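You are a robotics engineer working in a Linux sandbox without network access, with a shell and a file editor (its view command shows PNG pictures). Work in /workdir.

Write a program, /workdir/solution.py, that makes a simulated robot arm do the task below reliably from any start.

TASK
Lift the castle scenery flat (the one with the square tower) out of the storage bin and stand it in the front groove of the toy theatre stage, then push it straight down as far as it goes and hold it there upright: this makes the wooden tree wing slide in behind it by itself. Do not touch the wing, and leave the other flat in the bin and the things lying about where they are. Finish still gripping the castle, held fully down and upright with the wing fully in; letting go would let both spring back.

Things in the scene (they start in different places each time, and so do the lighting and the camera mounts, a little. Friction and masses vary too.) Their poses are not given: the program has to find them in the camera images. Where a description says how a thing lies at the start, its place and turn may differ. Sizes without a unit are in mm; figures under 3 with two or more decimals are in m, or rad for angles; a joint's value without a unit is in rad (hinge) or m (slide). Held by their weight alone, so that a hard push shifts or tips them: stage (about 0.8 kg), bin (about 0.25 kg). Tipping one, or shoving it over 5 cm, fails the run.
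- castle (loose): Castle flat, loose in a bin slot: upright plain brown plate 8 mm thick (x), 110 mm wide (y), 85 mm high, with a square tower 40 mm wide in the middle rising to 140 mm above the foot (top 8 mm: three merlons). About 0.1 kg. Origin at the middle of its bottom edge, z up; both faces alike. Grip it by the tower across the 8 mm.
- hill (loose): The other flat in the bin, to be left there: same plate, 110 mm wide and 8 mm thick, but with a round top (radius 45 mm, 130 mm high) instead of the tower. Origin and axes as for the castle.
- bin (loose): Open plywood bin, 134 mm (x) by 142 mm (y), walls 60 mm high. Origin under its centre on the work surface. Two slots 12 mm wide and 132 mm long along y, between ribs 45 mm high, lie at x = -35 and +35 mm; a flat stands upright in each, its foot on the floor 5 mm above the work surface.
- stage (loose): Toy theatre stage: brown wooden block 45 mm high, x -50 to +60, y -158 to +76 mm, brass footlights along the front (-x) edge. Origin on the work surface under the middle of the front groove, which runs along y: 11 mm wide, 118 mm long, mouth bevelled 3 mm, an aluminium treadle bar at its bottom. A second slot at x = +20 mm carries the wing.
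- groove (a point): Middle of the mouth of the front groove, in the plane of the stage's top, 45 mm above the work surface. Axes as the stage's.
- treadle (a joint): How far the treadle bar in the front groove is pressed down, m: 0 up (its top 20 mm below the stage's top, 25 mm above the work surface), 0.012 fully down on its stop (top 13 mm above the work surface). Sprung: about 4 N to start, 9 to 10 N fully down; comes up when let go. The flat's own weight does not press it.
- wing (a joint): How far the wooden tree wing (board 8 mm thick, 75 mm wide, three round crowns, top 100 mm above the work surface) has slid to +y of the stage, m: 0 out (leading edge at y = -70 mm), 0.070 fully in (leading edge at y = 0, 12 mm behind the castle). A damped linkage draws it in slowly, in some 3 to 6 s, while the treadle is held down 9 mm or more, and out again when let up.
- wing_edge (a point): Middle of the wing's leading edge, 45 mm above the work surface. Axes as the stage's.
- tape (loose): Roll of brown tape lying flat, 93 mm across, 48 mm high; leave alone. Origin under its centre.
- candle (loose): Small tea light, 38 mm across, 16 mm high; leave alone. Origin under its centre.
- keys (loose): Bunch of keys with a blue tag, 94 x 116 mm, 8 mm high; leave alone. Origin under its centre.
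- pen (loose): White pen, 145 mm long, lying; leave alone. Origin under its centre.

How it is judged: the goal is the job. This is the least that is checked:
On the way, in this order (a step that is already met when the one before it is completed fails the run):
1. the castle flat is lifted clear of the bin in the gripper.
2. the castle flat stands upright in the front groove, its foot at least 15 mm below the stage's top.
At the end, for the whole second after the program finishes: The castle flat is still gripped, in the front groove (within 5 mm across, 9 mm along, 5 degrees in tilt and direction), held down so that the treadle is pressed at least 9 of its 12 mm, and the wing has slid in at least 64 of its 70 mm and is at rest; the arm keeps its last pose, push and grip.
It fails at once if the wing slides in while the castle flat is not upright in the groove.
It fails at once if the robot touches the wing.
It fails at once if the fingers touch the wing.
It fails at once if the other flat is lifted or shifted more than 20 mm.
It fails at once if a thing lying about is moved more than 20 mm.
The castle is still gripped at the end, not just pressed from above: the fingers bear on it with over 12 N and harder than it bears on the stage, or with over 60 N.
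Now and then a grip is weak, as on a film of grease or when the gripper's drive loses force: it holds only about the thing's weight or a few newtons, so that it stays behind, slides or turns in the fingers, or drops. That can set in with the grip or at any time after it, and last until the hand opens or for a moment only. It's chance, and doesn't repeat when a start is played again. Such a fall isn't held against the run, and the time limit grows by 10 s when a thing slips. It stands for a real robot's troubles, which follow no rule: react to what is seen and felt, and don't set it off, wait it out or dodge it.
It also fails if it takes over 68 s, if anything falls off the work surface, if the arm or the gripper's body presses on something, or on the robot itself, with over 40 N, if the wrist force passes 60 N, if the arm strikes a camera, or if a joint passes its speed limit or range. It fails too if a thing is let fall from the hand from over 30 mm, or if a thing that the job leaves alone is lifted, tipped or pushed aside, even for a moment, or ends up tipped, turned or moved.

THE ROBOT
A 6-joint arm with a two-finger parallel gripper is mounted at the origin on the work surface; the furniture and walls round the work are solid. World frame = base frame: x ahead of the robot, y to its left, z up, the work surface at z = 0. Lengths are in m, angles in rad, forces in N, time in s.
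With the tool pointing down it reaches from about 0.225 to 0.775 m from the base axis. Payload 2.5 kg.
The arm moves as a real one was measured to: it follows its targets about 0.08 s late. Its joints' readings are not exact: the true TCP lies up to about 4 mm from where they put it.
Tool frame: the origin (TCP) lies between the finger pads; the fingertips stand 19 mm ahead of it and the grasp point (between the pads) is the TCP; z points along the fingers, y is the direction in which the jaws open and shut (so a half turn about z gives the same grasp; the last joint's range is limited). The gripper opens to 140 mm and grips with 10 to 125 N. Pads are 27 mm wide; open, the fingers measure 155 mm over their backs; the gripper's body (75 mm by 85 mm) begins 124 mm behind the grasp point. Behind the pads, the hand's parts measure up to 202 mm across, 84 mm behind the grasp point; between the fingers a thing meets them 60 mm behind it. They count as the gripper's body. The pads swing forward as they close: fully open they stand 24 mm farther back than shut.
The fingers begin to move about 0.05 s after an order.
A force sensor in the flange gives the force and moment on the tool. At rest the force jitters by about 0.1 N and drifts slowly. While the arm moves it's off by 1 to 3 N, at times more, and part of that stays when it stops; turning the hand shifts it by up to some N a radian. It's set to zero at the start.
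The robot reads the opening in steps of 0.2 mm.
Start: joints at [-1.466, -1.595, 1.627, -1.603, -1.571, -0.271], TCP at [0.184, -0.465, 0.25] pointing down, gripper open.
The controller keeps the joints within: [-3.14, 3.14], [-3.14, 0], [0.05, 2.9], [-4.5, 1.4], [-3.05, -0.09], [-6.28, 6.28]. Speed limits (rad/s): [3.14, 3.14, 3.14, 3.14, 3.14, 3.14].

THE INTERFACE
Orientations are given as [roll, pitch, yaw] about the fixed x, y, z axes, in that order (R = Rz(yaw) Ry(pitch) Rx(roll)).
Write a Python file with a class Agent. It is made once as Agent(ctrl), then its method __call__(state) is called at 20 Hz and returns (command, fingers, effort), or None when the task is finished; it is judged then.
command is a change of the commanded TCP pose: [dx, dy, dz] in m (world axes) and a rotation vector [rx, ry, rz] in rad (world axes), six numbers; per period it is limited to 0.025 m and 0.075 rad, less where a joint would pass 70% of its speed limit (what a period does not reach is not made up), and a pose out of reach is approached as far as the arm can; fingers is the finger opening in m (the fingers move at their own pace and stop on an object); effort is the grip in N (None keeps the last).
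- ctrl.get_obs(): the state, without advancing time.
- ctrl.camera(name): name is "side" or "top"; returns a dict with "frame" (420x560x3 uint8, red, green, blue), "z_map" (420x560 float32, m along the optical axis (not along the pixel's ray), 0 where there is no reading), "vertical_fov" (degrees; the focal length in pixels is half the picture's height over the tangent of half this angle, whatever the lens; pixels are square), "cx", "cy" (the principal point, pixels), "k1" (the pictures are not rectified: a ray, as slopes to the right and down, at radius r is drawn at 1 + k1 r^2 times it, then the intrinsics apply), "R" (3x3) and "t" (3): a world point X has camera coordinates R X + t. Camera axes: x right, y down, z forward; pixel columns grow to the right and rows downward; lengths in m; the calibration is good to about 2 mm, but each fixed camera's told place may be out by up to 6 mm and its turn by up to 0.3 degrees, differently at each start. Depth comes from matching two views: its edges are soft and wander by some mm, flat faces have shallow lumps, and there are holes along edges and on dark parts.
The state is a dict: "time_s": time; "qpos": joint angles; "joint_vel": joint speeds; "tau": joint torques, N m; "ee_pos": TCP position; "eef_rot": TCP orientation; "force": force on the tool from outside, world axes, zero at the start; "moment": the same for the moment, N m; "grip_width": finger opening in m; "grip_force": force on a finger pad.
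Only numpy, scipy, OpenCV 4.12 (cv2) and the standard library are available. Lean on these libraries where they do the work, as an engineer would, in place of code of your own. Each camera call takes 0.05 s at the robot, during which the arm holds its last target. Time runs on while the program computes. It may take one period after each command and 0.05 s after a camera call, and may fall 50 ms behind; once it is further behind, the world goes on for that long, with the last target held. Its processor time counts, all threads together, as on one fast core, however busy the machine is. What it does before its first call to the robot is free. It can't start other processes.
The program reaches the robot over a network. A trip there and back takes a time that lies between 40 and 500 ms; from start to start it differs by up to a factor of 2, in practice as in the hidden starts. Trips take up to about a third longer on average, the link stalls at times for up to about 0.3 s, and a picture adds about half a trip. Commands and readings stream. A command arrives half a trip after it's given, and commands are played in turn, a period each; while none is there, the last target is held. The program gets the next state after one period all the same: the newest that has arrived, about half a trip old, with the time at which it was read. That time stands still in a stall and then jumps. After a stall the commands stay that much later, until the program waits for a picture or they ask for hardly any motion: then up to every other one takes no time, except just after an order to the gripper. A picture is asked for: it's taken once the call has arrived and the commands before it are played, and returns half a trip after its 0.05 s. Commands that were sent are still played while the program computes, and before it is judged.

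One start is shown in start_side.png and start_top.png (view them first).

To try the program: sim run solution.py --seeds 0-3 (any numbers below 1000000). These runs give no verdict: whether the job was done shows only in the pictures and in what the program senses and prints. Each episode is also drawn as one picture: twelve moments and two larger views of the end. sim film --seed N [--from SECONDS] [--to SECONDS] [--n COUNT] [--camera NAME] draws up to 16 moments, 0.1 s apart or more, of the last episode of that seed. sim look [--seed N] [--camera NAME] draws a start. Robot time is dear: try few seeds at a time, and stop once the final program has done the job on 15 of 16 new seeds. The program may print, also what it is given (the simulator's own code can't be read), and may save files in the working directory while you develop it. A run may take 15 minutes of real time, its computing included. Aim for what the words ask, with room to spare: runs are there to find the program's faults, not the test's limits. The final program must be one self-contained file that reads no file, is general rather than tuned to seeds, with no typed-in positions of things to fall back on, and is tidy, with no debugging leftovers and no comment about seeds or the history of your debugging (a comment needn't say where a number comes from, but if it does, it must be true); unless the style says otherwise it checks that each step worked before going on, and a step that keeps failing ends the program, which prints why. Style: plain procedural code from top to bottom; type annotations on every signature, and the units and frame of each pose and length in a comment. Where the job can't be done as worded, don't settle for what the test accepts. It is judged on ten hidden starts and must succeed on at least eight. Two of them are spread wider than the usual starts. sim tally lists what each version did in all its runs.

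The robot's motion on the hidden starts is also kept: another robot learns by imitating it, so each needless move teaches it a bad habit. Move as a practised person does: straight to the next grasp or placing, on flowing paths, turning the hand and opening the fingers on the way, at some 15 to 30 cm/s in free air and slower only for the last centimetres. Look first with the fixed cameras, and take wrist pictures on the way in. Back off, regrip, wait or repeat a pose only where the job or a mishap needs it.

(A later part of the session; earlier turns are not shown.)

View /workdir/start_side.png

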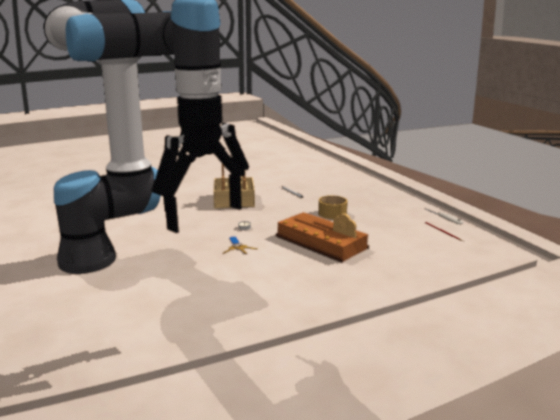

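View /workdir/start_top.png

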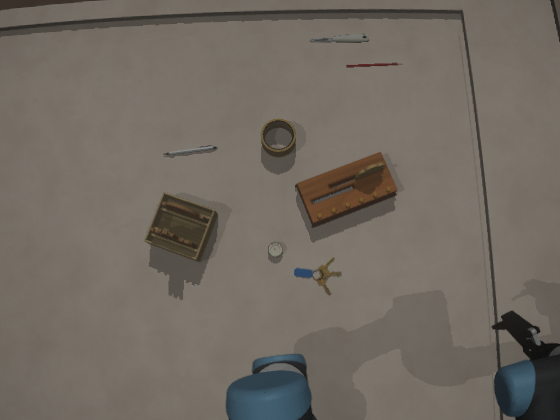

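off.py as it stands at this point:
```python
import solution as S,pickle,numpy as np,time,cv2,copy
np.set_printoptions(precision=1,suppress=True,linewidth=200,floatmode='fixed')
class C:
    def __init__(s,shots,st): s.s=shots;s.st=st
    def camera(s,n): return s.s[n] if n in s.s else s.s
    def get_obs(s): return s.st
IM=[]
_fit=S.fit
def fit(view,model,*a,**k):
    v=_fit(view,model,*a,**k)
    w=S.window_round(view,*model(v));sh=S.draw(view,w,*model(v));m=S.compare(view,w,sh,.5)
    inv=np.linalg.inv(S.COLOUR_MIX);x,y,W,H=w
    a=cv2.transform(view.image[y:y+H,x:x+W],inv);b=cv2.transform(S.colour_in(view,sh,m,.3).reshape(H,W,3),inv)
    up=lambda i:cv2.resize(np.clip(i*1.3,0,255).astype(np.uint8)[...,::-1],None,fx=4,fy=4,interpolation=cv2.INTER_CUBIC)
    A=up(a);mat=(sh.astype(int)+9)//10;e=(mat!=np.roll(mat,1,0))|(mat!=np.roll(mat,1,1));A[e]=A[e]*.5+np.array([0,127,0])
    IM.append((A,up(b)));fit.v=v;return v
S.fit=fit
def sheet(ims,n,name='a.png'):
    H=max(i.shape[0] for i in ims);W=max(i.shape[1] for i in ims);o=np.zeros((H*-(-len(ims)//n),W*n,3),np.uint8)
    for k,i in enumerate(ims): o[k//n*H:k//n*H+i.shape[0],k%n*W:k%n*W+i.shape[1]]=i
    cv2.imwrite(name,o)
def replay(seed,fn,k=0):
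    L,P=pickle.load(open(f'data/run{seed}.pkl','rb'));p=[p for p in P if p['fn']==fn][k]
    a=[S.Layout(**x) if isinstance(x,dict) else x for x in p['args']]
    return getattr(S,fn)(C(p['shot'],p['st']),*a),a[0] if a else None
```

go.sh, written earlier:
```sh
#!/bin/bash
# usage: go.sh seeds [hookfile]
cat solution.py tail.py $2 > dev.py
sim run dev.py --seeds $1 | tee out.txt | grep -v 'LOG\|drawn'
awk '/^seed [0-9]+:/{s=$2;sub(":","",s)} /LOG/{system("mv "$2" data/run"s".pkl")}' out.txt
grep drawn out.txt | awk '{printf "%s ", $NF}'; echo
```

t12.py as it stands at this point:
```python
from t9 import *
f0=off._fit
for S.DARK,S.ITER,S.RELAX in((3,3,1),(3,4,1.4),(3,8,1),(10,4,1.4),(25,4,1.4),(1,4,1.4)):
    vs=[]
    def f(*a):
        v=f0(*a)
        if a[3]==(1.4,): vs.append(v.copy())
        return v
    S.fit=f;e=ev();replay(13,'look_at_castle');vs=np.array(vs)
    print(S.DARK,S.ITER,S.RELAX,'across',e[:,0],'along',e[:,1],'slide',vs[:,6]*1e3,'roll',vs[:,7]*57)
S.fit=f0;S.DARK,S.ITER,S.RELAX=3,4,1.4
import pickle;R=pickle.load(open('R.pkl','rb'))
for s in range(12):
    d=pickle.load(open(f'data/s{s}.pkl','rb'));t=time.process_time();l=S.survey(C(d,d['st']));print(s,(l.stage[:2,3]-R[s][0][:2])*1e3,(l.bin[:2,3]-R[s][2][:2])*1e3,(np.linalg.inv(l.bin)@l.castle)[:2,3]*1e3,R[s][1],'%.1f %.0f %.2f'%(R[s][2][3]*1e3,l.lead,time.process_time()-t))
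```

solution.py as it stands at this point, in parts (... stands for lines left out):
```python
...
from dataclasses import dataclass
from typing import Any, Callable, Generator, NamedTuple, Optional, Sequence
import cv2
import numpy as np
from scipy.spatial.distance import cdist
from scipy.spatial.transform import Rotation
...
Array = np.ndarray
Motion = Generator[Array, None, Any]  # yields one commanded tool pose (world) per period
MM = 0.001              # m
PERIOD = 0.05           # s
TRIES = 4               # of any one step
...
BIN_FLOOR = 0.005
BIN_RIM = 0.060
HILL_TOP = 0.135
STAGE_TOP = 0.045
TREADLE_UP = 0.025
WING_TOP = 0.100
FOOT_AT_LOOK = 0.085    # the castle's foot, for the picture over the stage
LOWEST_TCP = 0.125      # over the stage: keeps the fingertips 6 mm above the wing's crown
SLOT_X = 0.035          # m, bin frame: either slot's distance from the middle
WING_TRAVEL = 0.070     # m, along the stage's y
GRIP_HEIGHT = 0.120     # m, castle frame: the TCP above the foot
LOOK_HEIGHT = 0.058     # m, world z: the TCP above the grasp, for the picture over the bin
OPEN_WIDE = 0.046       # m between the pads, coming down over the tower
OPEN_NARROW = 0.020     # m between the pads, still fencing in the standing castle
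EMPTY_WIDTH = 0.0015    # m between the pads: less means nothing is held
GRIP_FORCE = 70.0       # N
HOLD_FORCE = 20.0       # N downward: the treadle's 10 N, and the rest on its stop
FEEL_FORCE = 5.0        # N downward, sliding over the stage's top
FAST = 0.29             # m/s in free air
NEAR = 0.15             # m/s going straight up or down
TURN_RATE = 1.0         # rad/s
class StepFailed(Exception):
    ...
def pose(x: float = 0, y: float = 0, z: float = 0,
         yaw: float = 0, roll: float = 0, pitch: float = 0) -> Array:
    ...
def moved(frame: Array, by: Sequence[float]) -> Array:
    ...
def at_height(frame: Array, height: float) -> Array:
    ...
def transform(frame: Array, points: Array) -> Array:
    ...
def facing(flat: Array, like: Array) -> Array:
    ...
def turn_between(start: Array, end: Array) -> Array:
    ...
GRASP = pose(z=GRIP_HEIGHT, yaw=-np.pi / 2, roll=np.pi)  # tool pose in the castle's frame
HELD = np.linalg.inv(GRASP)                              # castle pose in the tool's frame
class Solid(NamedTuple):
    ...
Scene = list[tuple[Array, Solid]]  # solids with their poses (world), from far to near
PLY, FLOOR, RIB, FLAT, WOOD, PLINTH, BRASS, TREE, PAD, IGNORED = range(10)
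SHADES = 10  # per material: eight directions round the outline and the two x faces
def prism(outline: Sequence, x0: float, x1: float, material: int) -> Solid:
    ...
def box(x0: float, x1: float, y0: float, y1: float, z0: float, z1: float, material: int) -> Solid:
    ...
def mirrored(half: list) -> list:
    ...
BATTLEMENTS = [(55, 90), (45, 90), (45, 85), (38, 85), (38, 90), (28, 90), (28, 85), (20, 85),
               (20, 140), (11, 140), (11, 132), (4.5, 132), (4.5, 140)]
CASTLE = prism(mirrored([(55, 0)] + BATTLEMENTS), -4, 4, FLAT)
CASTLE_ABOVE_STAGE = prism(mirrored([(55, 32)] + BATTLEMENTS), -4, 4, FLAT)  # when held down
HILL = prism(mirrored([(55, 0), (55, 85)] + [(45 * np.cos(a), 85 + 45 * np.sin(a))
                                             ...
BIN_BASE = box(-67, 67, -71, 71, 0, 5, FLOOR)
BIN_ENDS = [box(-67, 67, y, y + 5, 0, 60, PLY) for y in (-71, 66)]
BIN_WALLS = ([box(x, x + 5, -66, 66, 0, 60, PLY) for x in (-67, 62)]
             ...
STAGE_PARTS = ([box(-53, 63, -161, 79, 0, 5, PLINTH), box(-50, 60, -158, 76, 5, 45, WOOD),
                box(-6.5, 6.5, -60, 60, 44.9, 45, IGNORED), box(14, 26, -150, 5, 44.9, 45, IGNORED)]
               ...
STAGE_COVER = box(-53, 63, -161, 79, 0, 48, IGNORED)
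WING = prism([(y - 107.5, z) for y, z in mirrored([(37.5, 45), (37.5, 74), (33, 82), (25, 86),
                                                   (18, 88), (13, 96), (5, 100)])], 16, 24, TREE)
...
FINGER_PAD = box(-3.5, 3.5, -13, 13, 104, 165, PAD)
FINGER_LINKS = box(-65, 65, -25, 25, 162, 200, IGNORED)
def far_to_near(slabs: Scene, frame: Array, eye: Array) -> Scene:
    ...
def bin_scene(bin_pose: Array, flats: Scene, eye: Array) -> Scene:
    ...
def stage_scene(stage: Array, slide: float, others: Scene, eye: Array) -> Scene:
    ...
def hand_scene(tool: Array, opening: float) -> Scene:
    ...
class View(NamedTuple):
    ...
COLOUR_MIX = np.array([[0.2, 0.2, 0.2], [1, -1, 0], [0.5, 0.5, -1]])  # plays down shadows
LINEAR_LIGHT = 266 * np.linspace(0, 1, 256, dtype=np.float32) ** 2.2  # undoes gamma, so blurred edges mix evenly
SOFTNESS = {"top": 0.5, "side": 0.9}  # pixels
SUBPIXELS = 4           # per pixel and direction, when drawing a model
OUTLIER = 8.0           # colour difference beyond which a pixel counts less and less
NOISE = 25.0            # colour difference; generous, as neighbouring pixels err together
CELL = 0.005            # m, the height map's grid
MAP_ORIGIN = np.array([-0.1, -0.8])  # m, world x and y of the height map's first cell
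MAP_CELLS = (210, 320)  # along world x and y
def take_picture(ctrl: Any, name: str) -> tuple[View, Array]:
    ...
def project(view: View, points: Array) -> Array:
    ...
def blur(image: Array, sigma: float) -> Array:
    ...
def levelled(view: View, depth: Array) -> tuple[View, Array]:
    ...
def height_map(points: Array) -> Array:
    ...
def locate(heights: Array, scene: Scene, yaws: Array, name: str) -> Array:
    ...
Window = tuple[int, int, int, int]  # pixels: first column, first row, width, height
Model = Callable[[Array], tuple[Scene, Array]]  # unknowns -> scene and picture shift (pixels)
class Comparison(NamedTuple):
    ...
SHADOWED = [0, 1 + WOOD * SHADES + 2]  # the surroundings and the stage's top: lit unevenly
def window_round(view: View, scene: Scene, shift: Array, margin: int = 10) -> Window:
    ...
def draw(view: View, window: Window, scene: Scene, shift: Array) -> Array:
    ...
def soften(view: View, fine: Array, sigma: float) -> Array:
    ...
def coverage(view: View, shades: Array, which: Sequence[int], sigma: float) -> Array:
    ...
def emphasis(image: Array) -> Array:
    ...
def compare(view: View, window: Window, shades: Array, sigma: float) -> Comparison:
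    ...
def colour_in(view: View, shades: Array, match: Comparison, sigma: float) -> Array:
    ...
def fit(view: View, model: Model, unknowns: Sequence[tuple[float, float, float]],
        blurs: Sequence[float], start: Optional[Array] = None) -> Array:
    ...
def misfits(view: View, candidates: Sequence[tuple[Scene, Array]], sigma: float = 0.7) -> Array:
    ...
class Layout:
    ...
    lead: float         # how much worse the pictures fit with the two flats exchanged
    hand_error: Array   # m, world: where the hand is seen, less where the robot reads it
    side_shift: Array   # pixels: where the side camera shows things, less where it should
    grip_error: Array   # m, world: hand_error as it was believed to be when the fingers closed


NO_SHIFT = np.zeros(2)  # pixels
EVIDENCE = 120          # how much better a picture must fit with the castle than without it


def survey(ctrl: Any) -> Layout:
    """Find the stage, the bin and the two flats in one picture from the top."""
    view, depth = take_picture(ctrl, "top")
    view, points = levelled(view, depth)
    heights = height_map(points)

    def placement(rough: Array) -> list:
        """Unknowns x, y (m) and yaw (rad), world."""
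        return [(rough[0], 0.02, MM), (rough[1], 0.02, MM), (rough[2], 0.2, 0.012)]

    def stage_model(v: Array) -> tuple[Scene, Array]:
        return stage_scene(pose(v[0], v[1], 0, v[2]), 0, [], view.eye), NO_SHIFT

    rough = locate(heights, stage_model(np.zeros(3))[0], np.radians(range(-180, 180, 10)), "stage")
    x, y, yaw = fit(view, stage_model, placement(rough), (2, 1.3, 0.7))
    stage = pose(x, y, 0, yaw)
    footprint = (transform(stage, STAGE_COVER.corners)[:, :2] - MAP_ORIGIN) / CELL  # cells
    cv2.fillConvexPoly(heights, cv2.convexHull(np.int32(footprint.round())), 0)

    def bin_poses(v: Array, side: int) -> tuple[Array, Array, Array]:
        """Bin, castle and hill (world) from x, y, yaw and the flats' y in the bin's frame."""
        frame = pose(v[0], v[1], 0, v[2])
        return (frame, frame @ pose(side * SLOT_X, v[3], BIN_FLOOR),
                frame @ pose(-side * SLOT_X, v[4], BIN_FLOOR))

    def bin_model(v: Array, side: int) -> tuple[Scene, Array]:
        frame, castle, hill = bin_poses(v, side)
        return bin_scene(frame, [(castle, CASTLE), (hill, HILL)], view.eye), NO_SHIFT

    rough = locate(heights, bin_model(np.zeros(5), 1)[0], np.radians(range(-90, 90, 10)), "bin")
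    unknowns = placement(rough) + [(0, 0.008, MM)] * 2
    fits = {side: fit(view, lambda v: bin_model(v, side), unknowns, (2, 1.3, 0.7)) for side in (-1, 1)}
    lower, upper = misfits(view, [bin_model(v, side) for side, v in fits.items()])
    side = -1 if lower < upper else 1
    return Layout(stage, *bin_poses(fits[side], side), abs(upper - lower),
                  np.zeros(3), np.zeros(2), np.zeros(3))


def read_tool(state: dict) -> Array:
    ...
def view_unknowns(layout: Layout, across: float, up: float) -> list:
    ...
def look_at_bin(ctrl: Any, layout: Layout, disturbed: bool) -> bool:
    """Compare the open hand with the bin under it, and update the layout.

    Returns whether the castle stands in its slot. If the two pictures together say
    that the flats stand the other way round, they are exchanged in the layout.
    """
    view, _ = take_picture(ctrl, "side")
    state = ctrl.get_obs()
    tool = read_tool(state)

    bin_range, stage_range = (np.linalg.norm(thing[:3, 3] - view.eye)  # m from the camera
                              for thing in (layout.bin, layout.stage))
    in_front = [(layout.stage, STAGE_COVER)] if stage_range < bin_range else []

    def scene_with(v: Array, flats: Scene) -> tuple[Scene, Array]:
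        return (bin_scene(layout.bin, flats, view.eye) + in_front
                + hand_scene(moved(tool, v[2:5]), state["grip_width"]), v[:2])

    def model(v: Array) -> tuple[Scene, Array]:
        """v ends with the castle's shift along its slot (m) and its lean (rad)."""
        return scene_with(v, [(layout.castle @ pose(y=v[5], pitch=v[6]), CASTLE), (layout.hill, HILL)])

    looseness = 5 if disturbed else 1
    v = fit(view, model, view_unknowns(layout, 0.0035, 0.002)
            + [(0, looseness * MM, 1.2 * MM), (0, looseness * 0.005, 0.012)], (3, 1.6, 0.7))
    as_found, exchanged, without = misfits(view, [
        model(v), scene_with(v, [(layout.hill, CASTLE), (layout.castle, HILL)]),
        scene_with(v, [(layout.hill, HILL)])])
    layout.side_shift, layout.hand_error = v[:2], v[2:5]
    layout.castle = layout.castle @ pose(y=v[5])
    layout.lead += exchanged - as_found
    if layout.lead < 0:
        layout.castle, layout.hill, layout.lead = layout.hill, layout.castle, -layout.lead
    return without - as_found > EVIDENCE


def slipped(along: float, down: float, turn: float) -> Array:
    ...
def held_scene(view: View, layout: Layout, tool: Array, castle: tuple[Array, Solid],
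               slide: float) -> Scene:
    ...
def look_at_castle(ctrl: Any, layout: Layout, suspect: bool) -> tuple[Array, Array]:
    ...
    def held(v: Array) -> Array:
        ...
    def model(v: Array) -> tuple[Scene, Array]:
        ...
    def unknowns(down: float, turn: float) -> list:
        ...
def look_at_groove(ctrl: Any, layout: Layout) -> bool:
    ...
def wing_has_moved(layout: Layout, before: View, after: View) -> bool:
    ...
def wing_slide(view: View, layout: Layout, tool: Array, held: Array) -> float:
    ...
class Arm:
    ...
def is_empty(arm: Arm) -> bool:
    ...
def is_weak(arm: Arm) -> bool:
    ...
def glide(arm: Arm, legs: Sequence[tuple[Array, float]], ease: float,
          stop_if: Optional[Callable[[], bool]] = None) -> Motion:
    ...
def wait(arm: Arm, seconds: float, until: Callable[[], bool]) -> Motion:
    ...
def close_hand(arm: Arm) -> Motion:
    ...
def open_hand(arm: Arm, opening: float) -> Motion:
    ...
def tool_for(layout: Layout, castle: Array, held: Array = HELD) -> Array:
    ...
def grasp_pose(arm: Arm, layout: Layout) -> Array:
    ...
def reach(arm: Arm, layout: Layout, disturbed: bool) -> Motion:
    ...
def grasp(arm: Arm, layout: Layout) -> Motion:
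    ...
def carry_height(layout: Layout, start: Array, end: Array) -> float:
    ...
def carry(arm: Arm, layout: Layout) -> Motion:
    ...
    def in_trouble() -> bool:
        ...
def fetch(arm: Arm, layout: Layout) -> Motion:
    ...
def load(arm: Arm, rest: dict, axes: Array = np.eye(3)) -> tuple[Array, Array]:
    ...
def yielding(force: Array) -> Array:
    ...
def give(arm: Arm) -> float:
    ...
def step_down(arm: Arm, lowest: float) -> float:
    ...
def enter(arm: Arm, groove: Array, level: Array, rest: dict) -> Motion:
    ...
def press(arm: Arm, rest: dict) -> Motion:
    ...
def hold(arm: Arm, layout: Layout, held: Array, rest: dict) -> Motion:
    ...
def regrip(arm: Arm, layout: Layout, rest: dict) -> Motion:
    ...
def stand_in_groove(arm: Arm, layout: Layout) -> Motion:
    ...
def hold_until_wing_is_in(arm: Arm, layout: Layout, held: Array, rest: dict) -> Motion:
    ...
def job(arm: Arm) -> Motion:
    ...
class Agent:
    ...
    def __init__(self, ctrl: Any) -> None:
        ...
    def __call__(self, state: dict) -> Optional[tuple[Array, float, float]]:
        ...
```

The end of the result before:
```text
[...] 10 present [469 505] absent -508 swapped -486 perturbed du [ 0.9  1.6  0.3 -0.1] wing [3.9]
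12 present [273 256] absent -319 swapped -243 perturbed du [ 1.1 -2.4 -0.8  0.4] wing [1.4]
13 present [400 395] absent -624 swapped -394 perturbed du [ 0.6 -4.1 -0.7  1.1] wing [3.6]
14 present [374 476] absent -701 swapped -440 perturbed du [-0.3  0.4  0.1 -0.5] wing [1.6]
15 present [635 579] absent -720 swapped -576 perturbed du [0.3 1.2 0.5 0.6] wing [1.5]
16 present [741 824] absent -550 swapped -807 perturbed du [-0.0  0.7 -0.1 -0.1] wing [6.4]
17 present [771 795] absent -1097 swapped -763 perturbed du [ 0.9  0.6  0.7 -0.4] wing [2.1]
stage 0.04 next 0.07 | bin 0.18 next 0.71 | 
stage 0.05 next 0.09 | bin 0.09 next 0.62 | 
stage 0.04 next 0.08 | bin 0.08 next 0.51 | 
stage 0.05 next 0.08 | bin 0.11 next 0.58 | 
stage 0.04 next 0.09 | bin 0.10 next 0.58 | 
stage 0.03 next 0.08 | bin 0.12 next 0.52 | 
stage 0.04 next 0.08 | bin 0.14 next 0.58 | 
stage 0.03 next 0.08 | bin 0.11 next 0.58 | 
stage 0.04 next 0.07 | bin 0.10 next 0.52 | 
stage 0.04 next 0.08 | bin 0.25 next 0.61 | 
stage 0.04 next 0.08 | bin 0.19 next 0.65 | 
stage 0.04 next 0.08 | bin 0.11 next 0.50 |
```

```bash
cd /workdir; python3 - <<'E'
s=open('solution.py').read()
def rep(a,b):
    global s
    assert s.count(a)==1,a
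    s=s.replace(a,b)
rep("""    x, y, yaw = fit(view, stage_model, placement(rough), (2, 1.3, 0.7))
""","""    x, y, yaw = rough
    half_turn = np.r_[transform(pose(x, y, 0, yaw), np.array([0.010, -0.082, 0]))[:2], yaw + np.pi]
    ways = [fit(view, stage_model, placement(way), (2, 1.3)) for way in (rough, half_turn)]
    best = ways[misfits(view, [stage_model(way) for way in ways]).argmin()]  # depth barely tells
    x, y, yaw = fit(view, stage_model, placement(best), (0.7,))
""")
rep("EVIDENCE = 120 ","EVIDENCE = 60  ")
rep("0.012)], (3, 1.6, 0.7))","0.012)], (3, 2, 1.3, 0.7))")
open('solution.py','w').write(s)
E
cat > t19.py <<'E'
from off import *
import off
S.fit=off._fit;mf=S.misfits
def m(*a): r=mf(*a);print(np.int32(r),end=' ');return r
S.misfits=m
for s in range(12): t=time.process_time();l=S.survey(C(pickle.load(open(f'data/s{s}.pkl','rb')),None));print(l.stage[:2,3]*1e3,'%.2f'%(time.process_time()-t))
E
OPENBLAS_NUM_THREADS=1 python3 t19.py
(cat expw.py; cat <<'E'
EV=[]
_sv=survey
def survey(c):
    l=_sv(c);l.castle,l.hill=l.hill,l.castle;l.lead=20;return l
_en=enter
def enter(arm,*a):
    for k in range(8): arm.opening=.009;yield arm.target
    yield from glide(arm,[(moved(arm.target,(0,0,.03)),.1)],.2)
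    arm.opening=0
    for k in range(10): yield arm.target
    return False
_mf=misfits
def misfits(*a):
    r=_mf(*a)
    if len(r)==8: print(np.int32(r-r[0]))
    return r
E
) > h.py; ./go.sh 18 h.py; awk 'length>100{print FILENAME":"FNR": "length}' solution.py; sed -n '/finding things/,$p' solution.py
```

```text
[ 458 1078] [1748 1219] [ 527.5 -219.8] 0.32
[1084 1606] [2964 3171] [632.0 -99.7] 0.31
[ 682 1379] [2809 2541] [ 621.6 -163.7] 0.31
[ 418 1021] [979 598] [ 548.5 -152.4] 0.29
[ 834 1666] [1087 1417] [702.6 -76.5] 0.30
[ 547 1298] [1300 1032] [ 647.9 -182.2] 0.30
[526 925] [1087  790] [632.2 -89.8] 0.28
[ 366 1017] [614 957] [ 621.6 -219.1] 0.31
[ 759 1406] [1616 1111] [ 443.1 -153.6] 0.32
[ 851 1434] [1430  853] [ 598.7 -143.8] 0.32
[ 664 1344] [525 938] [659.4 -85.8] 0.32
[ 923 1454] [1634 1877] [500.4 -72.6] 0.34
seed 18: ran (20.57 s, 0.99 s of it while the program computed)
  peaks (forces smoothed over 0.04 s; joint_speed as a share of its limit): {'wrist_N': 41.18, 'joint_speed': 0.27}
  printed:
    0.23 survey bin [582.5 129.4] 1 stage [ 542.8 -148.1] -17 lead 404 err [0.0 0.0 0.0] shift [0.0 0.0] cpu 0.33
    4.46 look_at_bin True lead 595 err [2.3 2.9 0.6] shift [-1.7 -1.4] cpu 0.14
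    5.91 look_at_bin True lead 1253 err [3.2 2.7 1.2] shift [-1.8 -1.3] cpu 0.14
    7.33 grasp True Fmax [1.3 2.0 1.5] F [0.8 0.3 3.5] M [-3.1 -4.5  2.5] z 124.1 w 5.5 g 68 gmin 0 d [ -0.9   0.3 -58.3]
    9.48 carry True Fmax [2.4 2.6 3.5] F [ 1.2  0.7 -0.6] M [-20.9  -2.6   2.0] z 209.5 w 5.5 g 68 gmin 68 d [  74.0 -262.2   79.9]
    9.83 look_at_castle doubt [-1.2  7.2] foot [ 2.6 -0.0] roll 0.0 lead 1253 err [4.3 0.2 1.1] shift [-2.1 -1.4] cpu 0.15
    [   0  308  305   98 -322  -25  159  424]
    12.23 look_at_groove True lead 1253 err [4.3 0.2 1.1] shift [-2.1 -1.4] cpu 0.03
    The castle slid out of the fingers into the groove; gripping again.
    14.18 regrip None Fmax [2.2 1.6 1.5] F [2.3 0.6 1.8] M [ 2.6 -7.3 -0.1] z 144.0 w 5.5 g 68 gmin 0 d [ -0.0   2.6 -58.3]
    15.14 press True Fmax [2.3 2.0 7.8] F [-1.3  3.1 19.4] M [ 80.1 111.7   0.1] z 131.8 w 5.5 g 70 gmin 68 d [ -0.0   0.0 -13.3]
       wing 70 [21.8  1.5  1.4]
    19.19 hold True Fmax [ 6.1  5.6 41.5] F [ 0.7  1.2 24.1] M [ 3.9 19.9  1.5] z 131.7 w 5.5 g 71 gmin 70 d [-2.0  0.5  1.1]
    Done: the castle is held down and the wing is in.
1 run
/workdir/pics/film_32_18.png 
solution.py:203: 113
solution.py:324: 103
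solution.py:333: 101
solution.py:379: 104
solution.py:409: 102
solution.py:468: 103
solution.py:508: 103
solution.py:554: 102
solution.py:618: 101
solution.py:685: 101
solution.py:722: 101
solution.py:724: 106
solution.py:809: 101
solution.py:857: 104
solution.py:911: 104
solution.py:932: 107
# ------------------------------------------------------------------------------ finding things

@dataclass
class Layout:
    """Where things are, in the world as the levelled top camera shows it."""
    stage: Array        # pose
    bin: Array          # pose
    castle: Array       # pose, standing in the bin
    hill: Array         # pose
    lead: float         # how much worse the pictures fit with the two flats exchanged
    hand_error: Array   # m, world: where the hand is seen, less where the robot reads it
    side_shift: Array   # pixels: where the side camera shows things, less where it should
    grip_error: Array   # m, world: hand_error as it was believed to be when the fingers closed


NO_SHIFT = np.zeros(2)  # pixels
EVIDENCE = 60           # how much better a picture must fit with the castle than without it


def survey(ctrl: Any) -> Layout:
    """Find the stage, the bin and the two flats in one picture from the top."""
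    view, depth = take_picture(ctrl, "top")
    view, points = levelled(view, depth)
    heights = height_map(points)

    def placement(rough: Array) -> list:
        """Unknowns x, y (m) and yaw (rad), world."""
        return [(rough[0], 0.02, MM), (rough[1], 0.02, MM), (rough[2], 0.2, 0.012)]

    def stage_model(v: Array) -> tuple[Scene, Array]:
        return stage_scene(pose(v[0], v[1], 0, v[2]), 0, [], view.eye), NO_SHIFT

    rough = locate(heights, stage_model(np.zeros(3))[0], np.radians(range(-180, 180, 10)), "stage")
    x, y, yaw = rough
    half_turn = np.r_[transform(pose(x, y, 0, yaw), np.array([0.010, -0.082, 0]))[:2], yaw + np.pi]
    ways = [fit(view, stage_model, placement(way), (2, 1.3)) for way in (rough, half_turn)]
    best = ways[misfits(view, [stage_model(way) for way in ways]).argmin()]  # depth barely tells
    x, y, yaw = fit(view, stage_model, placement(best), (0.7,))
    stage = pose(x, y, 0, yaw)
    footprint = (transform(stage, STAGE_COVER.corners)[:, :2] - MAP_ORIGIN) / CELL  # cells
    cv2.fillConvexPoly(heights, cv2.convexHull(np.int32(footprint.round())), 0)

    def bin_poses(v: Array, side: int) -> tuple[Array, Array, Array]:
        """Bin, castle and hill (world) from x, y, yaw and the flats' y in the bin's frame."""
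        frame = pose(v[0], v[1], 0, v[2])
        return (frame, frame @ pose(side * SLOT_X, v[3], BIN_FLOOR),
                frame @ pose(-side * SLOT_X, v[4], BIN_FLOOR))

    def bin_model(v: Array, side: int) -> tuple[Scene, Array]:
        frame, castle, hill = bin_poses(v, side)
        return bin_scene(frame, [(castle, CASTLE), (hill, HILL)], view.eye), NO_SHIFT

    rough = locate(heights, bin_model(np.zeros(5), 1)[0], np.radians(range(-90, 90, 10)), "bin")
    unknowns = placement(rough) + [(0, 0.008, MM)] * 2
    fits = {side: fit(view, lambda v: bin_model(v, side), unknowns, (2, 1.3, 0.7)) for side in (-1, 1)}
    lower, upper = misfits(view, [bin_model(v, side) for side, v in fits.items()])
    side = -1 if lower < upper else 1
    return Layout(stage, *bin_poses(fits[side], side), abs(upper - lower),
                  np.zeros(3), np.zeros(2), np.zeros(3))


def read_tool(state: dict) -> Array:
    """The tool's pose (world) as the robot reads it."""
    roll, pitch, yaw = state["eef_rot"]
    return pose(*state["ee_pos"], yaw, roll, pitch)


def view_unknowns(layout: Layout, across: float, up: float) -> list:
    """Unknowns of a side picture: its shift (pixels) and the hand's error, given spreads (m)."""
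    return ([(shift, 5, 0.4) for shift in layout.side_shift]
            + [(error, spread, 1.2 * MM)
               for error, spread in zip(layout.hand_error, (across, across, up))])


def look_at_bin(ctrl: Any, layout: Layout, disturbed: bool) -> bool:
    """Compare the open hand with the bin under it, and update the layout.

    Returns whether the castle stands in its slot. If the two pictures together say
    that the flats stand the other way round, they are exchanged in the layout.
    """
    view, _ = take_picture(ctrl, "side")
    state = ctrl.get_obs()
    tool = read_tool(state)

    bin_range, stage_range = (np.linalg.norm(thing[:3, 3] - view.eye)  # m from the camera
                              for thing in (layout.bin, layout.stage))
    in_front = [(layout.stage, STAGE_COVER)] if stage_range < bin_range else []

    def scene_with(v: Array, flats: Scene) -> tuple[Scene, Array]:
        return (bin_scene(layout.bin, flats, view.eye) + in_front
                + hand_scene(moved(tool, v[2:5]), state["grip_width"]), v[:2])

    def model(v: Array) -> tuple[Scene, Array]:
        """v ends with the castle's shift along its slot (m) and its lean (rad)."""
        return scene_with(v, [(layout.castle @ pose(y=v[5], pitch=v[6]), CASTLE), (layout.hill, HILL)])

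    looseness = 5 if disturbed else 1
    v = fit(view, model, view_unknowns(layout, 0.0035, 0.002)
            + [(0, looseness * MM, 1.2 * MM), (0, looseness * 0.005, 0.012)], (3, 2, 1.3, 0.7))
    as_found, exchanged, without = misfits(view, [
        model(v), scene_with(v, [(layout.hill, CASTLE), (layout.castle, HILL)]),
        scene_with(v, [(layout.hill, HILL)])])
    layout.side_shift, layout.hand_error = v[:2], v[2:5]
    layout.castle = layout.castle @ pose(y=v[5])
    layout.lead += exchanged - as_found
    if layout.lead < 0:
        layout.castle, layout.hill, layout.lead = layout.hill, layout.castle, -layout.lead
    return without - as_found > EVIDENCE


def slipped(along: float, down: float, turn: float) -> Array:
    """The castle's pose in the tool's frame after slipping between the pads (m, m, rad)."""
    return HELD @ pose(y=along, z=GRIP_HEIGHT, roll=turn) @ pose(z=-GRIP_HEIGHT - down)


def held_scene(view: View, layout: Layout, tool: Array, castle: tuple[Array, Solid],
               slide: float) -> Scene:
    """The stage with its wing slid in (m), and the shut hand and the castle (poses, world)."""
    *pads, links = hand_scene(tool, 0.007)
    return stage_scene(layout.stage, slide, [castle] + pads, view.eye) + [links]


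def look_at_castle(ctrl: Any, layout: Layout, suspect: bool) -> tuple[Array, Array]:
    """Compare the gripped castle with the stage under it, and update the layout.

    Returns the castle's pose in the tool's frame, and the least and the most (m, world z) by which
    its foot may hang lower than that pose says.
    Small slips are below the picture's noise, so they count only if the grip is already suspect.
    """
    view, _ = take_picture(ctrl, "side")
    tool = read_tool(ctrl.get_obs())

    def held(v: Array) -> Array:
        """What the hand's place was misjudged by along the slot shows as an off-centre grip."""
        off_centre = (layout.grip_error - v[2:5]) @ layout.castle[:3, 1]  # m, castle y
        return slipped(v[5] + off_centre, v[6], v[7])

    def model(v: Array) -> tuple[Scene, Array]:
        """v ends with the slip (m, m, rad) and the error (m) in the height of the grip."""
        hand = moved(tool, v[2:5])
        return held_scene(view, layout, moved(hand, (0, 0, v[8])), (hand @ held(v), CASTLE), 0), v[:2]

    def unknowns(down: float, turn: float) -> list:
        """With given spreads (m, rad) for the slip."""
        return view_unknowns(layout, 0.003, 0.0005) + [
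            (0, 0.0015, 1.2 * MM), (0, down, 1.2 * MM), (0, turn, 0.02), (0, 0.002, 1.2 * MM)]

    v = np.array([unknown[0] for unknown in unknowns(0, 0)])
    for index, choices in ((6, np.arange(-0.012, 0.037, 0.006)), (7, np.arange(-0.3, 0.31, 0.1))):
        guesses = [np.r_[v[:index], choice, v[index + 1:]] for choice in choices]
        v = guesses[misfits(view, [model(guess) for guess in guesses], 1.3).argmin()]
    v = fit(view, model, unknowns(0.02, 0.15), (1.4,), v)
    if suspect or v[6] > 0.007 or abs(v[7]) > 0.09:
        v = fit(view, model, unknowns(0.02, 0.02 + abs(v[7])), (1, 0.7), v)
        doubt = np.array([-np.clip(v[6], 0, 0.004) - 1.2 * MM, 0.003 + max(-v[6], 0)])
    else:
        doubt = np.array([-1.2 * MM, max(v[6] + 1.5 * MM, 1.2 * MM)])
        v[6:8] = 0
        v = fit(view, model, unknowns(0.0003, 0.002), (0.7,), v)
    layout.side_shift, layout.hand_error = v[:2], v[2:5]
    return held(v), doubt


def look_at_groove(ctrl: Any, layout: Layout) -> bool:
    """Whether the castle stands in the groove, under the hand that lost it."""
    view, _ = take_picture(ctrl, "side")
    state = ctrl.get_obs()
    hand = hand_scene(moved(read_tool(state), layout.hand_error), state["grip_width"])
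    leaning = [[(layout.stage @ pose(z=TREADLE_UP, pitch=lean), CASTLE_ABOVE_STAGE)]
               for lean in np.linspace(-0.18, 0.18, 7)]
    without, *standing = misfits(view, [(stage_scene(layout.stage, 0, castle, view.eye) + hand,
                                         layout.side_shift) for castle in [[]] + leaning])
    return without - min(standing) > EVIDENCE


def wing_has_moved(layout: Layout, before: View, after: View) -> bool:
    """Whether two side pictures differ anywhere along the wing's track."""
    track = [(layout.stage @ pose(y=slide), WING) for slide in (0, WING_TRAVEL)]
    x, y, w, h = window_round(after, track, layout.side_shift, 2)
    first, second = (blur(view.image[y:y + h, x:x + w], 1) for view in (before, after))
    return bool((((first - second) ** 2).sum(axis=2) * emphasis(first)).max() > 3.5 ** 2)


def wing_slide(view: View, layout: Layout, tool: Array, held: Array) -> float:
    """How far (m) a side picture shows the wing slid in, behind the castle that is held down.

    tool is the tool's pose as read (world), and held the castle's pose in the tool's frame.
    """
    hand = moved(tool, layout.hand_error)
    slides = np.linspace(0, WING_TRAVEL, 15)  # m, stage y
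    scenes = [held_scene(view, layout, hand, (hand @ held, CASTLE_ABOVE_STAGE), slide)
              for slide in slides]
    return slides[misfits(view, [(scene, layout.side_shift) for scene in scenes]).argmin()]


# --------------------------------------------------------------------------------------- moving

@dataclass
class Arm:
    """The link to the robot, its newest readings and the orders that stand."""
    ctrl: Any
    state: dict
    target: Array       # commanded tool pose, world
    opening: float      # m, commanded
    suspect: bool       # the grip has been felt to weaken, or been knocked, since the fingers closed


def is_empty(arm: Arm) -> bool:
    """Whether the fingers have shut on nothing."""
    return arm.state["grip_width"] < EMPTY_WIDTH


def is_weak(arm: Arm) -> bool:
    """Whether the pads bear with clearly less than the force ordered."""
    return arm.state["grip_force"] < 0.75 * GRIP_FORCE


def glide(arm: Arm, legs: Sequence[tuple[Array, float]], ease: float,
          stop_if: Optional[Callable[[], bool]] = None) -> Motion:
    """Pass through tool poses (world) at given speeds (m/s), rounding corners over ease (s).

    Brakes and returns False as soon as stop_if holds.
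    """
    start = arm.target
    knots = np.array([np.r_[start[:3, 3], 0, 0, 0]]
                     + [np.r_[goal[:3, 3], turn_between(start, goal)] for goal, _ in legs])
    times = np.cumsum([0] + [
        max(np.linalg.norm(step[:3]) / speed, np.linalg.norm(step[3:]) / TURN_RATE, 1e-3)
        for step, (_, speed) in zip(np.diff(knots, axis=0), legs)])
    kernel = np.hanning(round(ease / PERIOD) + 2)[1:-1]
    ticks = np.arange(2 - len(kernel), np.ceil(times[-1] / PERIOD) + len(kernel)) * PERIOD
    path = np.array([np.convolve(np.interp(ticks, times, column), kernel / kernel.sum(), "valid")
                     for column in knots.T]).T
    for point in path:
        goal = pose(*point[:3])
        goal[:3, :3] = Rotation.from_rotvec(point[3:]).as_matrix() @ start[:3, :3]
        if stop_if is not None and stop_if():
            step = goal[:3, 3] - arm.target[:3, 3]  # m, world
            for share in (0.7, 0.4, 0.15):
                yield moved(arm.target, share * step)
            return False
        yield goal
    return True


def wait(arm: Arm, seconds: float, until: Callable[[], bool]) -> Motion:
    """Hold still until a condition is met; returns False if it is not within the time."""
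    for _ in range(round(seconds / PERIOD)):
        if until():
            return True
        yield arm.target
    return until()


def close_hand(arm: Arm) -> Motion:
    """Shut the fingers; returns whether they bear firmly on something as thick as a flat."""
    arm.opening = 0.0
    shut = yield from wait(arm, 1.2, lambda: is_empty(arm) or (
        arm.state["grip_width"] < 0.011 and not is_weak(arm)))
    arm.suspect = False
    return shut and not is_empty(arm)


def open_hand(arm: Arm, opening: float) -> Motion:
    """Open the fingers to a width (m) and wait until they are clear of the castle."""
    arm.opening = opening
    if not (yield from wait(arm, 2.0, lambda: arm.state["grip_width"] > 0.014)):
        raise StepFailed("the fingers do not open")


def tool_for(layout: Layout, castle: Array, held: Array = HELD) -> Array:
    """Tool command (world) that goes with a castle pose (world) and its pose in the tool's frame."""
    return moved(castle @ np.linalg.inv(held), -layout.hand_error)


# ------------------------------------------------------------------------------------ the steps

def grasp_pose(arm: Arm, layout: Layout) -> Array:
    """Tool command (world) for gripping the castle in the bin, with the least turn of the hand."""
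    return tool_for(layout, facing(layout.castle, arm.target @ HELD))


def reach(arm: Arm, layout: Layout, disturbed: bool) -> Motion:
    """Bring the open hand to just above the castle in the bin, and check that it is there."""
    arm.opening = OPEN_WIDE
    for _ in range(TRIES):
        over = moved(grasp_pose(arm, layout), (0, 0, LOOK_HEIGHT))
        distance = np.linalg.norm(over[:2, 3] - arm.target[:2, 3])  # m, world x-y
        arch = moved(over, (0, 0, min(0.03, distance / 4)))
        yield from glide(arm, [(arch, FAST), (over, NEAR)], 0.6)
        present = look_at_bin(arm.ctrl, layout, disturbed)
        if np.linalg.norm(grasp_pose(arm, layout)[:2, 3] - over[:2, 3]) < SLOT_X:
            if not present:
                raise StepFailed("the castle is not standing in its slot")
            return
    raise StepFailed("the pictures disagree on which flat is the castle")


def grasp(arm: Arm, layout: Layout) -> Motion:
    """Come down over the castle's tower and grip it; returns whether the grip is firm."""
    layout.castle, layout.grip_error = facing(layout.castle, arm.target @ HELD), layout.hand_error
    goal = grasp_pose(arm, layout)
    halfway = at_height(goal, (goal[2, 3] + arm.target[2, 3]) / 2)
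    yield from glide(arm, [(halfway, NEAR), (goal, 0.1)], 0.35)
    return (yield from close_hand(arm))


def carry_height(layout: Layout, start: Array, end: Array) -> float:
    """Height (m, world z) at which the castle's foot clears all between two of its poses (world)."""
    line = np.linspace([0, -1, 0], [0, 1, 0], 23)
    swept = np.vstack([(1 - share) * transform(start, 0.055 * line) + share * transform(end, 0.055 * line)
                       for share in np.linspace(0, 1, 60)])  # m, world
    obstacles = [(transform(layout.hill, 0.055 * line), 0.035, HILL_TOP),
                 (transform(layout.stage @ pose(0.02, -0.1075), 0.0375 * line), 0.022, WING_TOP)]
    tops = [top for points, gap, top in obstacles if cdist(swept[:, :2], points[:, :2]).min() < gap]
    return max([BIN_RIM] + tops) + 0.04  # the castle can slide this far before it leaves the pads


def carry(arm: Arm, layout: Layout) -> Motion:
    """Lift the castle out and bring it over the groove; returns whether the hand got there.

    If the grip weakens while the castle is still right over its slot, it is lowered back in.
    """
    gripped = arm.target
    start = moved(gripped, layout.hand_error) @ HELD  # the castle's pose, world
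    end = at_height(facing(layout.stage, start), FOOT_AT_LOOK)
    height = carry_height(layout, start, end)
    legs = [(at_height(start, height), NEAR), (at_height(end, height), FAST), (end, NEAR)]

    def in_trouble() -> bool:
        arm.suspect |= is_weak(arm)
        if np.linalg.norm(arm.state["ee_pos"][:2] - end[:2, 3]) < 0.02:  # m: over the groove
            return False
        return is_empty(arm) or (is_weak(arm) and arm.target[2, 3] - gripped[2, 3] < 0.05)

    if (yield from glide(arm, [(tool_for(layout, castle), speed) for castle, speed in legs],
                         0.5, in_trouble)):
        return True
    if np.linalg.norm(arm.state["ee_pos"][:2] - gripped[:2, 3]) > 0.03:  # m: away from the slot
        raise StepFailed("the castle fell out of the fingers on the way to the stage")
    if not is_empty(arm):
        lowered = at_height(gripped, min(arm.target[2, 3], gripped[2, 3] + 0.015))
        yield from glide(arm, [(lowered, 0.08)], 0.2, lambda: is_empty(arm))
    return False


def fetch(arm: Arm, layout: Layout) -> Motion:
    """Get the castle from the bin to above the groove, gripping again if it stays behind."""
    yield from reach(arm, layout, False)
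    for _ in range(TRIES):
        if (yield from grasp(arm, layout)) and (yield from carry(arm, layout)):
            return
        print("The grip did not hold; gripping again.")
        lost = is_empty(arm)
        yield from open_hand(arm, OPEN_WIDE)
        if lost:
            yield from reach(arm, layout, True)
    raise StepFailed("the castle keeps slipping out of the fingers")


def load(arm: Arm, rest: dict, axes: Array = np.eye(3)) -> tuple[Array, Array]:
    """Force (N) and moment (N m) on the tool since a state in free air, along some axes (world)."""
    return ((arm.state["force"] - rest["force"]) @ axes,
            (arm.state["moment"] - rest["moment"]) @ axes)


def yielding(force: Array) -> Array:
    """Level step (m) that gives way to a force on the tool (N), along the force's own axes."""
    sideways = force * [1, 1, 0]
    size = np.linalg.norm(sideways)
    return sideways / max(size, 1e-6) * np.clip(size - 1.5, 0, 8) * 0.025 * MM


def give(arm: Arm) -> float:
    """How far (m) the TCP gives way upward per newton; this grows with the arm's reach."""
    return 0.13 * MM * float(np.linalg.norm(arm.target[:2, 3]))


def step_down(arm: Arm, lowest: float) -> float:
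    """Downward step (m) towards a TCP height (m, world z) that the command may not pass.

    Readings come late and contact is stiff, so lowest is never far past a place known to be free.
    """
    return float(np.clip(0.6 * (arm.target[2, 3] - max(lowest, LOWEST_TCP)), 0, 2.5 * MM))


def enter(arm: Arm, groove: Array, level: Array, rest: dict) -> Motion:
    """Feel the castle's foot into the groove's mouth; returns whether it went in.

    groove is the stage's pose (world); level holds the least and the greatest TCP height (m, world
    z, as read) at which the foot may be level with the stage's top. A foot that lands on the top is
    slid lightly to and fro across the groove, and then along it away from the end that bears on it.
    """
    axes = groove[:3, :3]
    origin = arm.target[:3, 3]  # m, world
    middle, swing = np.zeros(2), 0.004  # m, stage x-y from the origin: the strokes' middle and reach
    strokes = [middle + [swing, 0], middle - [swing, 0]]
    landed = None  # m, world z: the TCP's height when the foot last touched
    bearing = 0.0  # m, stage y: where the foot bears while it slides
    for _ in range(round(11 / PERIOD)):
        force, moment = load(arm, rest, axes)
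        height = arm.state["ee_pos"][2]  # m, world z
        offset = ((arm.target[:3, 3] - origin) @ axes)[:2]  # m, stage x-y
        if is_empty(arm):
            return False
        if force[2] < 3:
            if height < level[0] - MM:
                return True
            step = yielding(force) - [0, 0, step_down(arm, min(height, level[1]) - 21 * give(arm))]
        else:
            if landed is not None and landed - height > 0.7 * MM:  # one corner has dropped in
                middle, swing = offset, 1.5 * MM
                strokes = [middle + [swing, 0], middle - [swing, 0]]
            landed, arm.suspect = height, True
            bearing += 0.2 * (moment[0] / force[2] - bearing)
            if np.linalg.norm(strokes[0] - offset) < 0.4 * MM:
                strokes.pop(0)
            if not strokes:
                middle = middle - [0, 0.004 * np.sign(bearing) * (abs(bearing) > 0.025)]
                swing = min(swing + MM, 0.007)
                strokes = [middle, middle + [swing, 0], middle - [swing, 0]]
            way = strokes[0] - offset  # m, stage x-y
            step = np.r_[way * 0.4 * MM / max(np.linalg.norm(way), 0.4 * MM),
                         0.11 * give(arm) * (force[2] - FEEL_FORCE)]
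        yield moved(arm.target, axes @ step)
    return False


def press(arm: Arm, rest: dict) -> Motion:
    """Push the castle down in the groove; returns whether the treadle reached its stop.

    The treadle's spring tells how far off the stop must still be.
    """
    free = entered = arm.state["ee_pos"][2]  # m, world z: the TCP is known to be free down to here
    for _ in range(round(8 / PERIOD)):
        force, _ = load(arm, rest)
        height = arm.state["ee_pos"][2]  # m, world z
        if force[2] > HOLD_FORCE - 4:
            return True
        if is_empty(arm) or height < LOWEST_TCP + MM:
            return False
        warning = np.clip((9 - force[2]) * 1.6 * MM, 0, 0.011)  # m
        free = min(free, height - min(warning, 2 * MM + 3 * (entered - height)))
        step = max(step_down(arm, free - (HOLD_FORCE + 2) * give(arm)), 0.03 * MM * (force[2] > 9))  # m
        yield moved(arm.target, yielding(force) - [0, 0, step])
    return False


def hold(arm: Arm, layout: Layout, held: Array, rest: dict) -> Motion:
    """Keep the treadle on its stop until the wing is seen at rest and fully in.

    held is the castle's pose in the tool's frame. Returns False if the grip gives way first.
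    """
    deadline = arm.state["time_s"] + 12  # s
    still, since = None, 0.0  # the first picture of the wing in its present place, and its time (s)
    while arm.state["time_s"] < deadline:
        for _ in range(round((2.0 if still is None else 0.25) / PERIOD)):
            force, _ = load(arm, rest)
            if force[2] < 11 or is_empty(arm):
                return False
            excess = force[2] - np.clip(force[2], HOLD_FORCE - 3, HOLD_FORCE + 4)  # N
            settling = yielding(force) if still is None else np.zeros(3)  # m, world
            yield moved(arm.target, settling + [0, 0, 0.08 * give(arm) * excess])
        view, _ = take_picture(arm.ctrl, "side")
        arm.state = arm.ctrl.get_obs()
        if still is None or wing_has_moved(layout, still, view):
            still, since = view, arm.state["time_s"]
        elif (arm.state["time_s"] > since + 0.8
              and wing_slide(view, layout, read_tool(arm.state), held) > WING_TRAVEL - 0.012):
            arm.state = arm.ctrl.get_obs()
            return load(arm, rest)[0][2] > HOLD_FORCE - 6 and not is_weak(arm)
    raise StepFailed("the castle is held down, but the wing is not seen to rest fully in")


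def regrip(arm: Arm, layout: Layout, rest: dict) -> Motion:
    """Ease any load off the castle in the groove and take it afresh at the proper height."""
    goal = tool_for(layout, at_height(facing(layout.stage, arm.target @ HELD), TREADLE_UP))
    opening = OPEN_WIDE if is_empty(arm) else OPEN_NARROW  # m
    yield from glide(arm, [(moved(arm.target, (0, 0, 0.016)), 0.02)], 0.2,
                     lambda: load(arm, rest)[0][2] < 5)
    for _ in range(TRIES):
        yield from open_hand(arm, opening)
        yield from glide(arm, [(goal, 0.08)], 0.25)
        if (yield from close_hand(arm)):
            return
    raise StepFailed("the castle cannot be gripped again in the groove")


def stand_in_groove(arm: Arm, layout: Layout) -> Motion:
    """Put the castle's foot into the groove.

    Returns the castle's pose in the tool's frame and a state read in free air.
    """
    groove = facing(layout.stage, arm.target @ HELD)
    for _ in range(TRIES):
        if is_empty(arm):
            if not look_at_groove(arm.ctrl, layout):
                raise StepFailed("the castle fell out of the fingers and is not standing in the groove")
            print("The castle slid out of the fingers into the groove; gripping again.")
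            rest = arm.ctrl.get_obs()
            yield from regrip(arm, layout, rest)
            return HELD, rest
        held, doubt = look_at_castle(arm.ctrl, layout, arm.suspect)
        rest = arm.state = arm.ctrl.get_obs()
        level = tool_for(layout, at_height(groove, STAGE_TOP), held)
        legs = [(moved(level, (0, 0, doubt[1] + gap)), speed)
                for gap, speed in ((0.010, 0.1), (0.001, 0.06))]  # m, m/s
        if is_empty(arm) or not (yield from glide(arm, legs, 0.2, lambda: is_empty(arm))):
            continue
        if (yield from enter(arm, groove, level[2, 3] + doubt, rest)):
            return held, rest
        if not is_empty(arm):
            print("The castle missed the groove; looking again.")
            yield from glide(arm, [(moved(level, (0, 0, FOOT_AT_LOOK - STAGE_TOP)), 0.1)], 0.3)
    raise StepFailed("the castle does not go into the groove")


def hold_until_wing_is_in(arm: Arm, layout: Layout, held: Array, rest: dict) -> Motion:
    """Push the castle (pose in the tool's frame) fully down and keep it there, regripping if it slides."""
    for _ in range(2 * TRIES):
        slip = GRASP @ held  # the castle's pose, from where it should be in the fingers
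        askew = slip[2, 3] < -0.012 or abs(slip[2, 1]) > 0.09
        if not (yield from press(arm, rest)) or is_weak(arm) or askew:
            print("The castle has slid in the fingers; gripping again.")
            yield from regrip(arm, layout, rest)
            held = HELD
        elif (yield from hold(arm, layout, held, rest)):
            return
    raise StepFailed("the castle cannot be held down")


def job(arm: Arm) -> Motion:
    """The whole task."""
    try:
        layout = survey(arm.ctrl)
        yield from fetch(arm, layout)
        held, rest = yield from stand_in_groove(arm, layout)
        yield from hold_until_wing_is_in(arm, layout, held, rest)
        print("Done: the castle is held down and the wing is in.")
    except StepFailed as reason:
        print(f"Stopped: {reason}.")


class Agent:
    """Turns the job's tool poses into the robot's commands."""

    def __init__(self, ctrl: Any) -> None:
        state = ctrl.get_obs()
        self.arm = Arm(ctrl, state, read_tool(state), state["grip_width"], False)
        self.poses = job(self.arm)

    def __call__(self, state: dict) -> Optional[tuple[Array, float, float]]:
        self.arm.state = state
        goal = next(self.poses, None)  # tool pose, world
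        if goal is None:
            return None
        command = np.r_[goal[:3, 3] - self.arm.target[:3, 3], turn_between(self.arm.target, goal)]
        self.arm.target = goal
        return command, self.arm.opening, GRIP_FORCE
```

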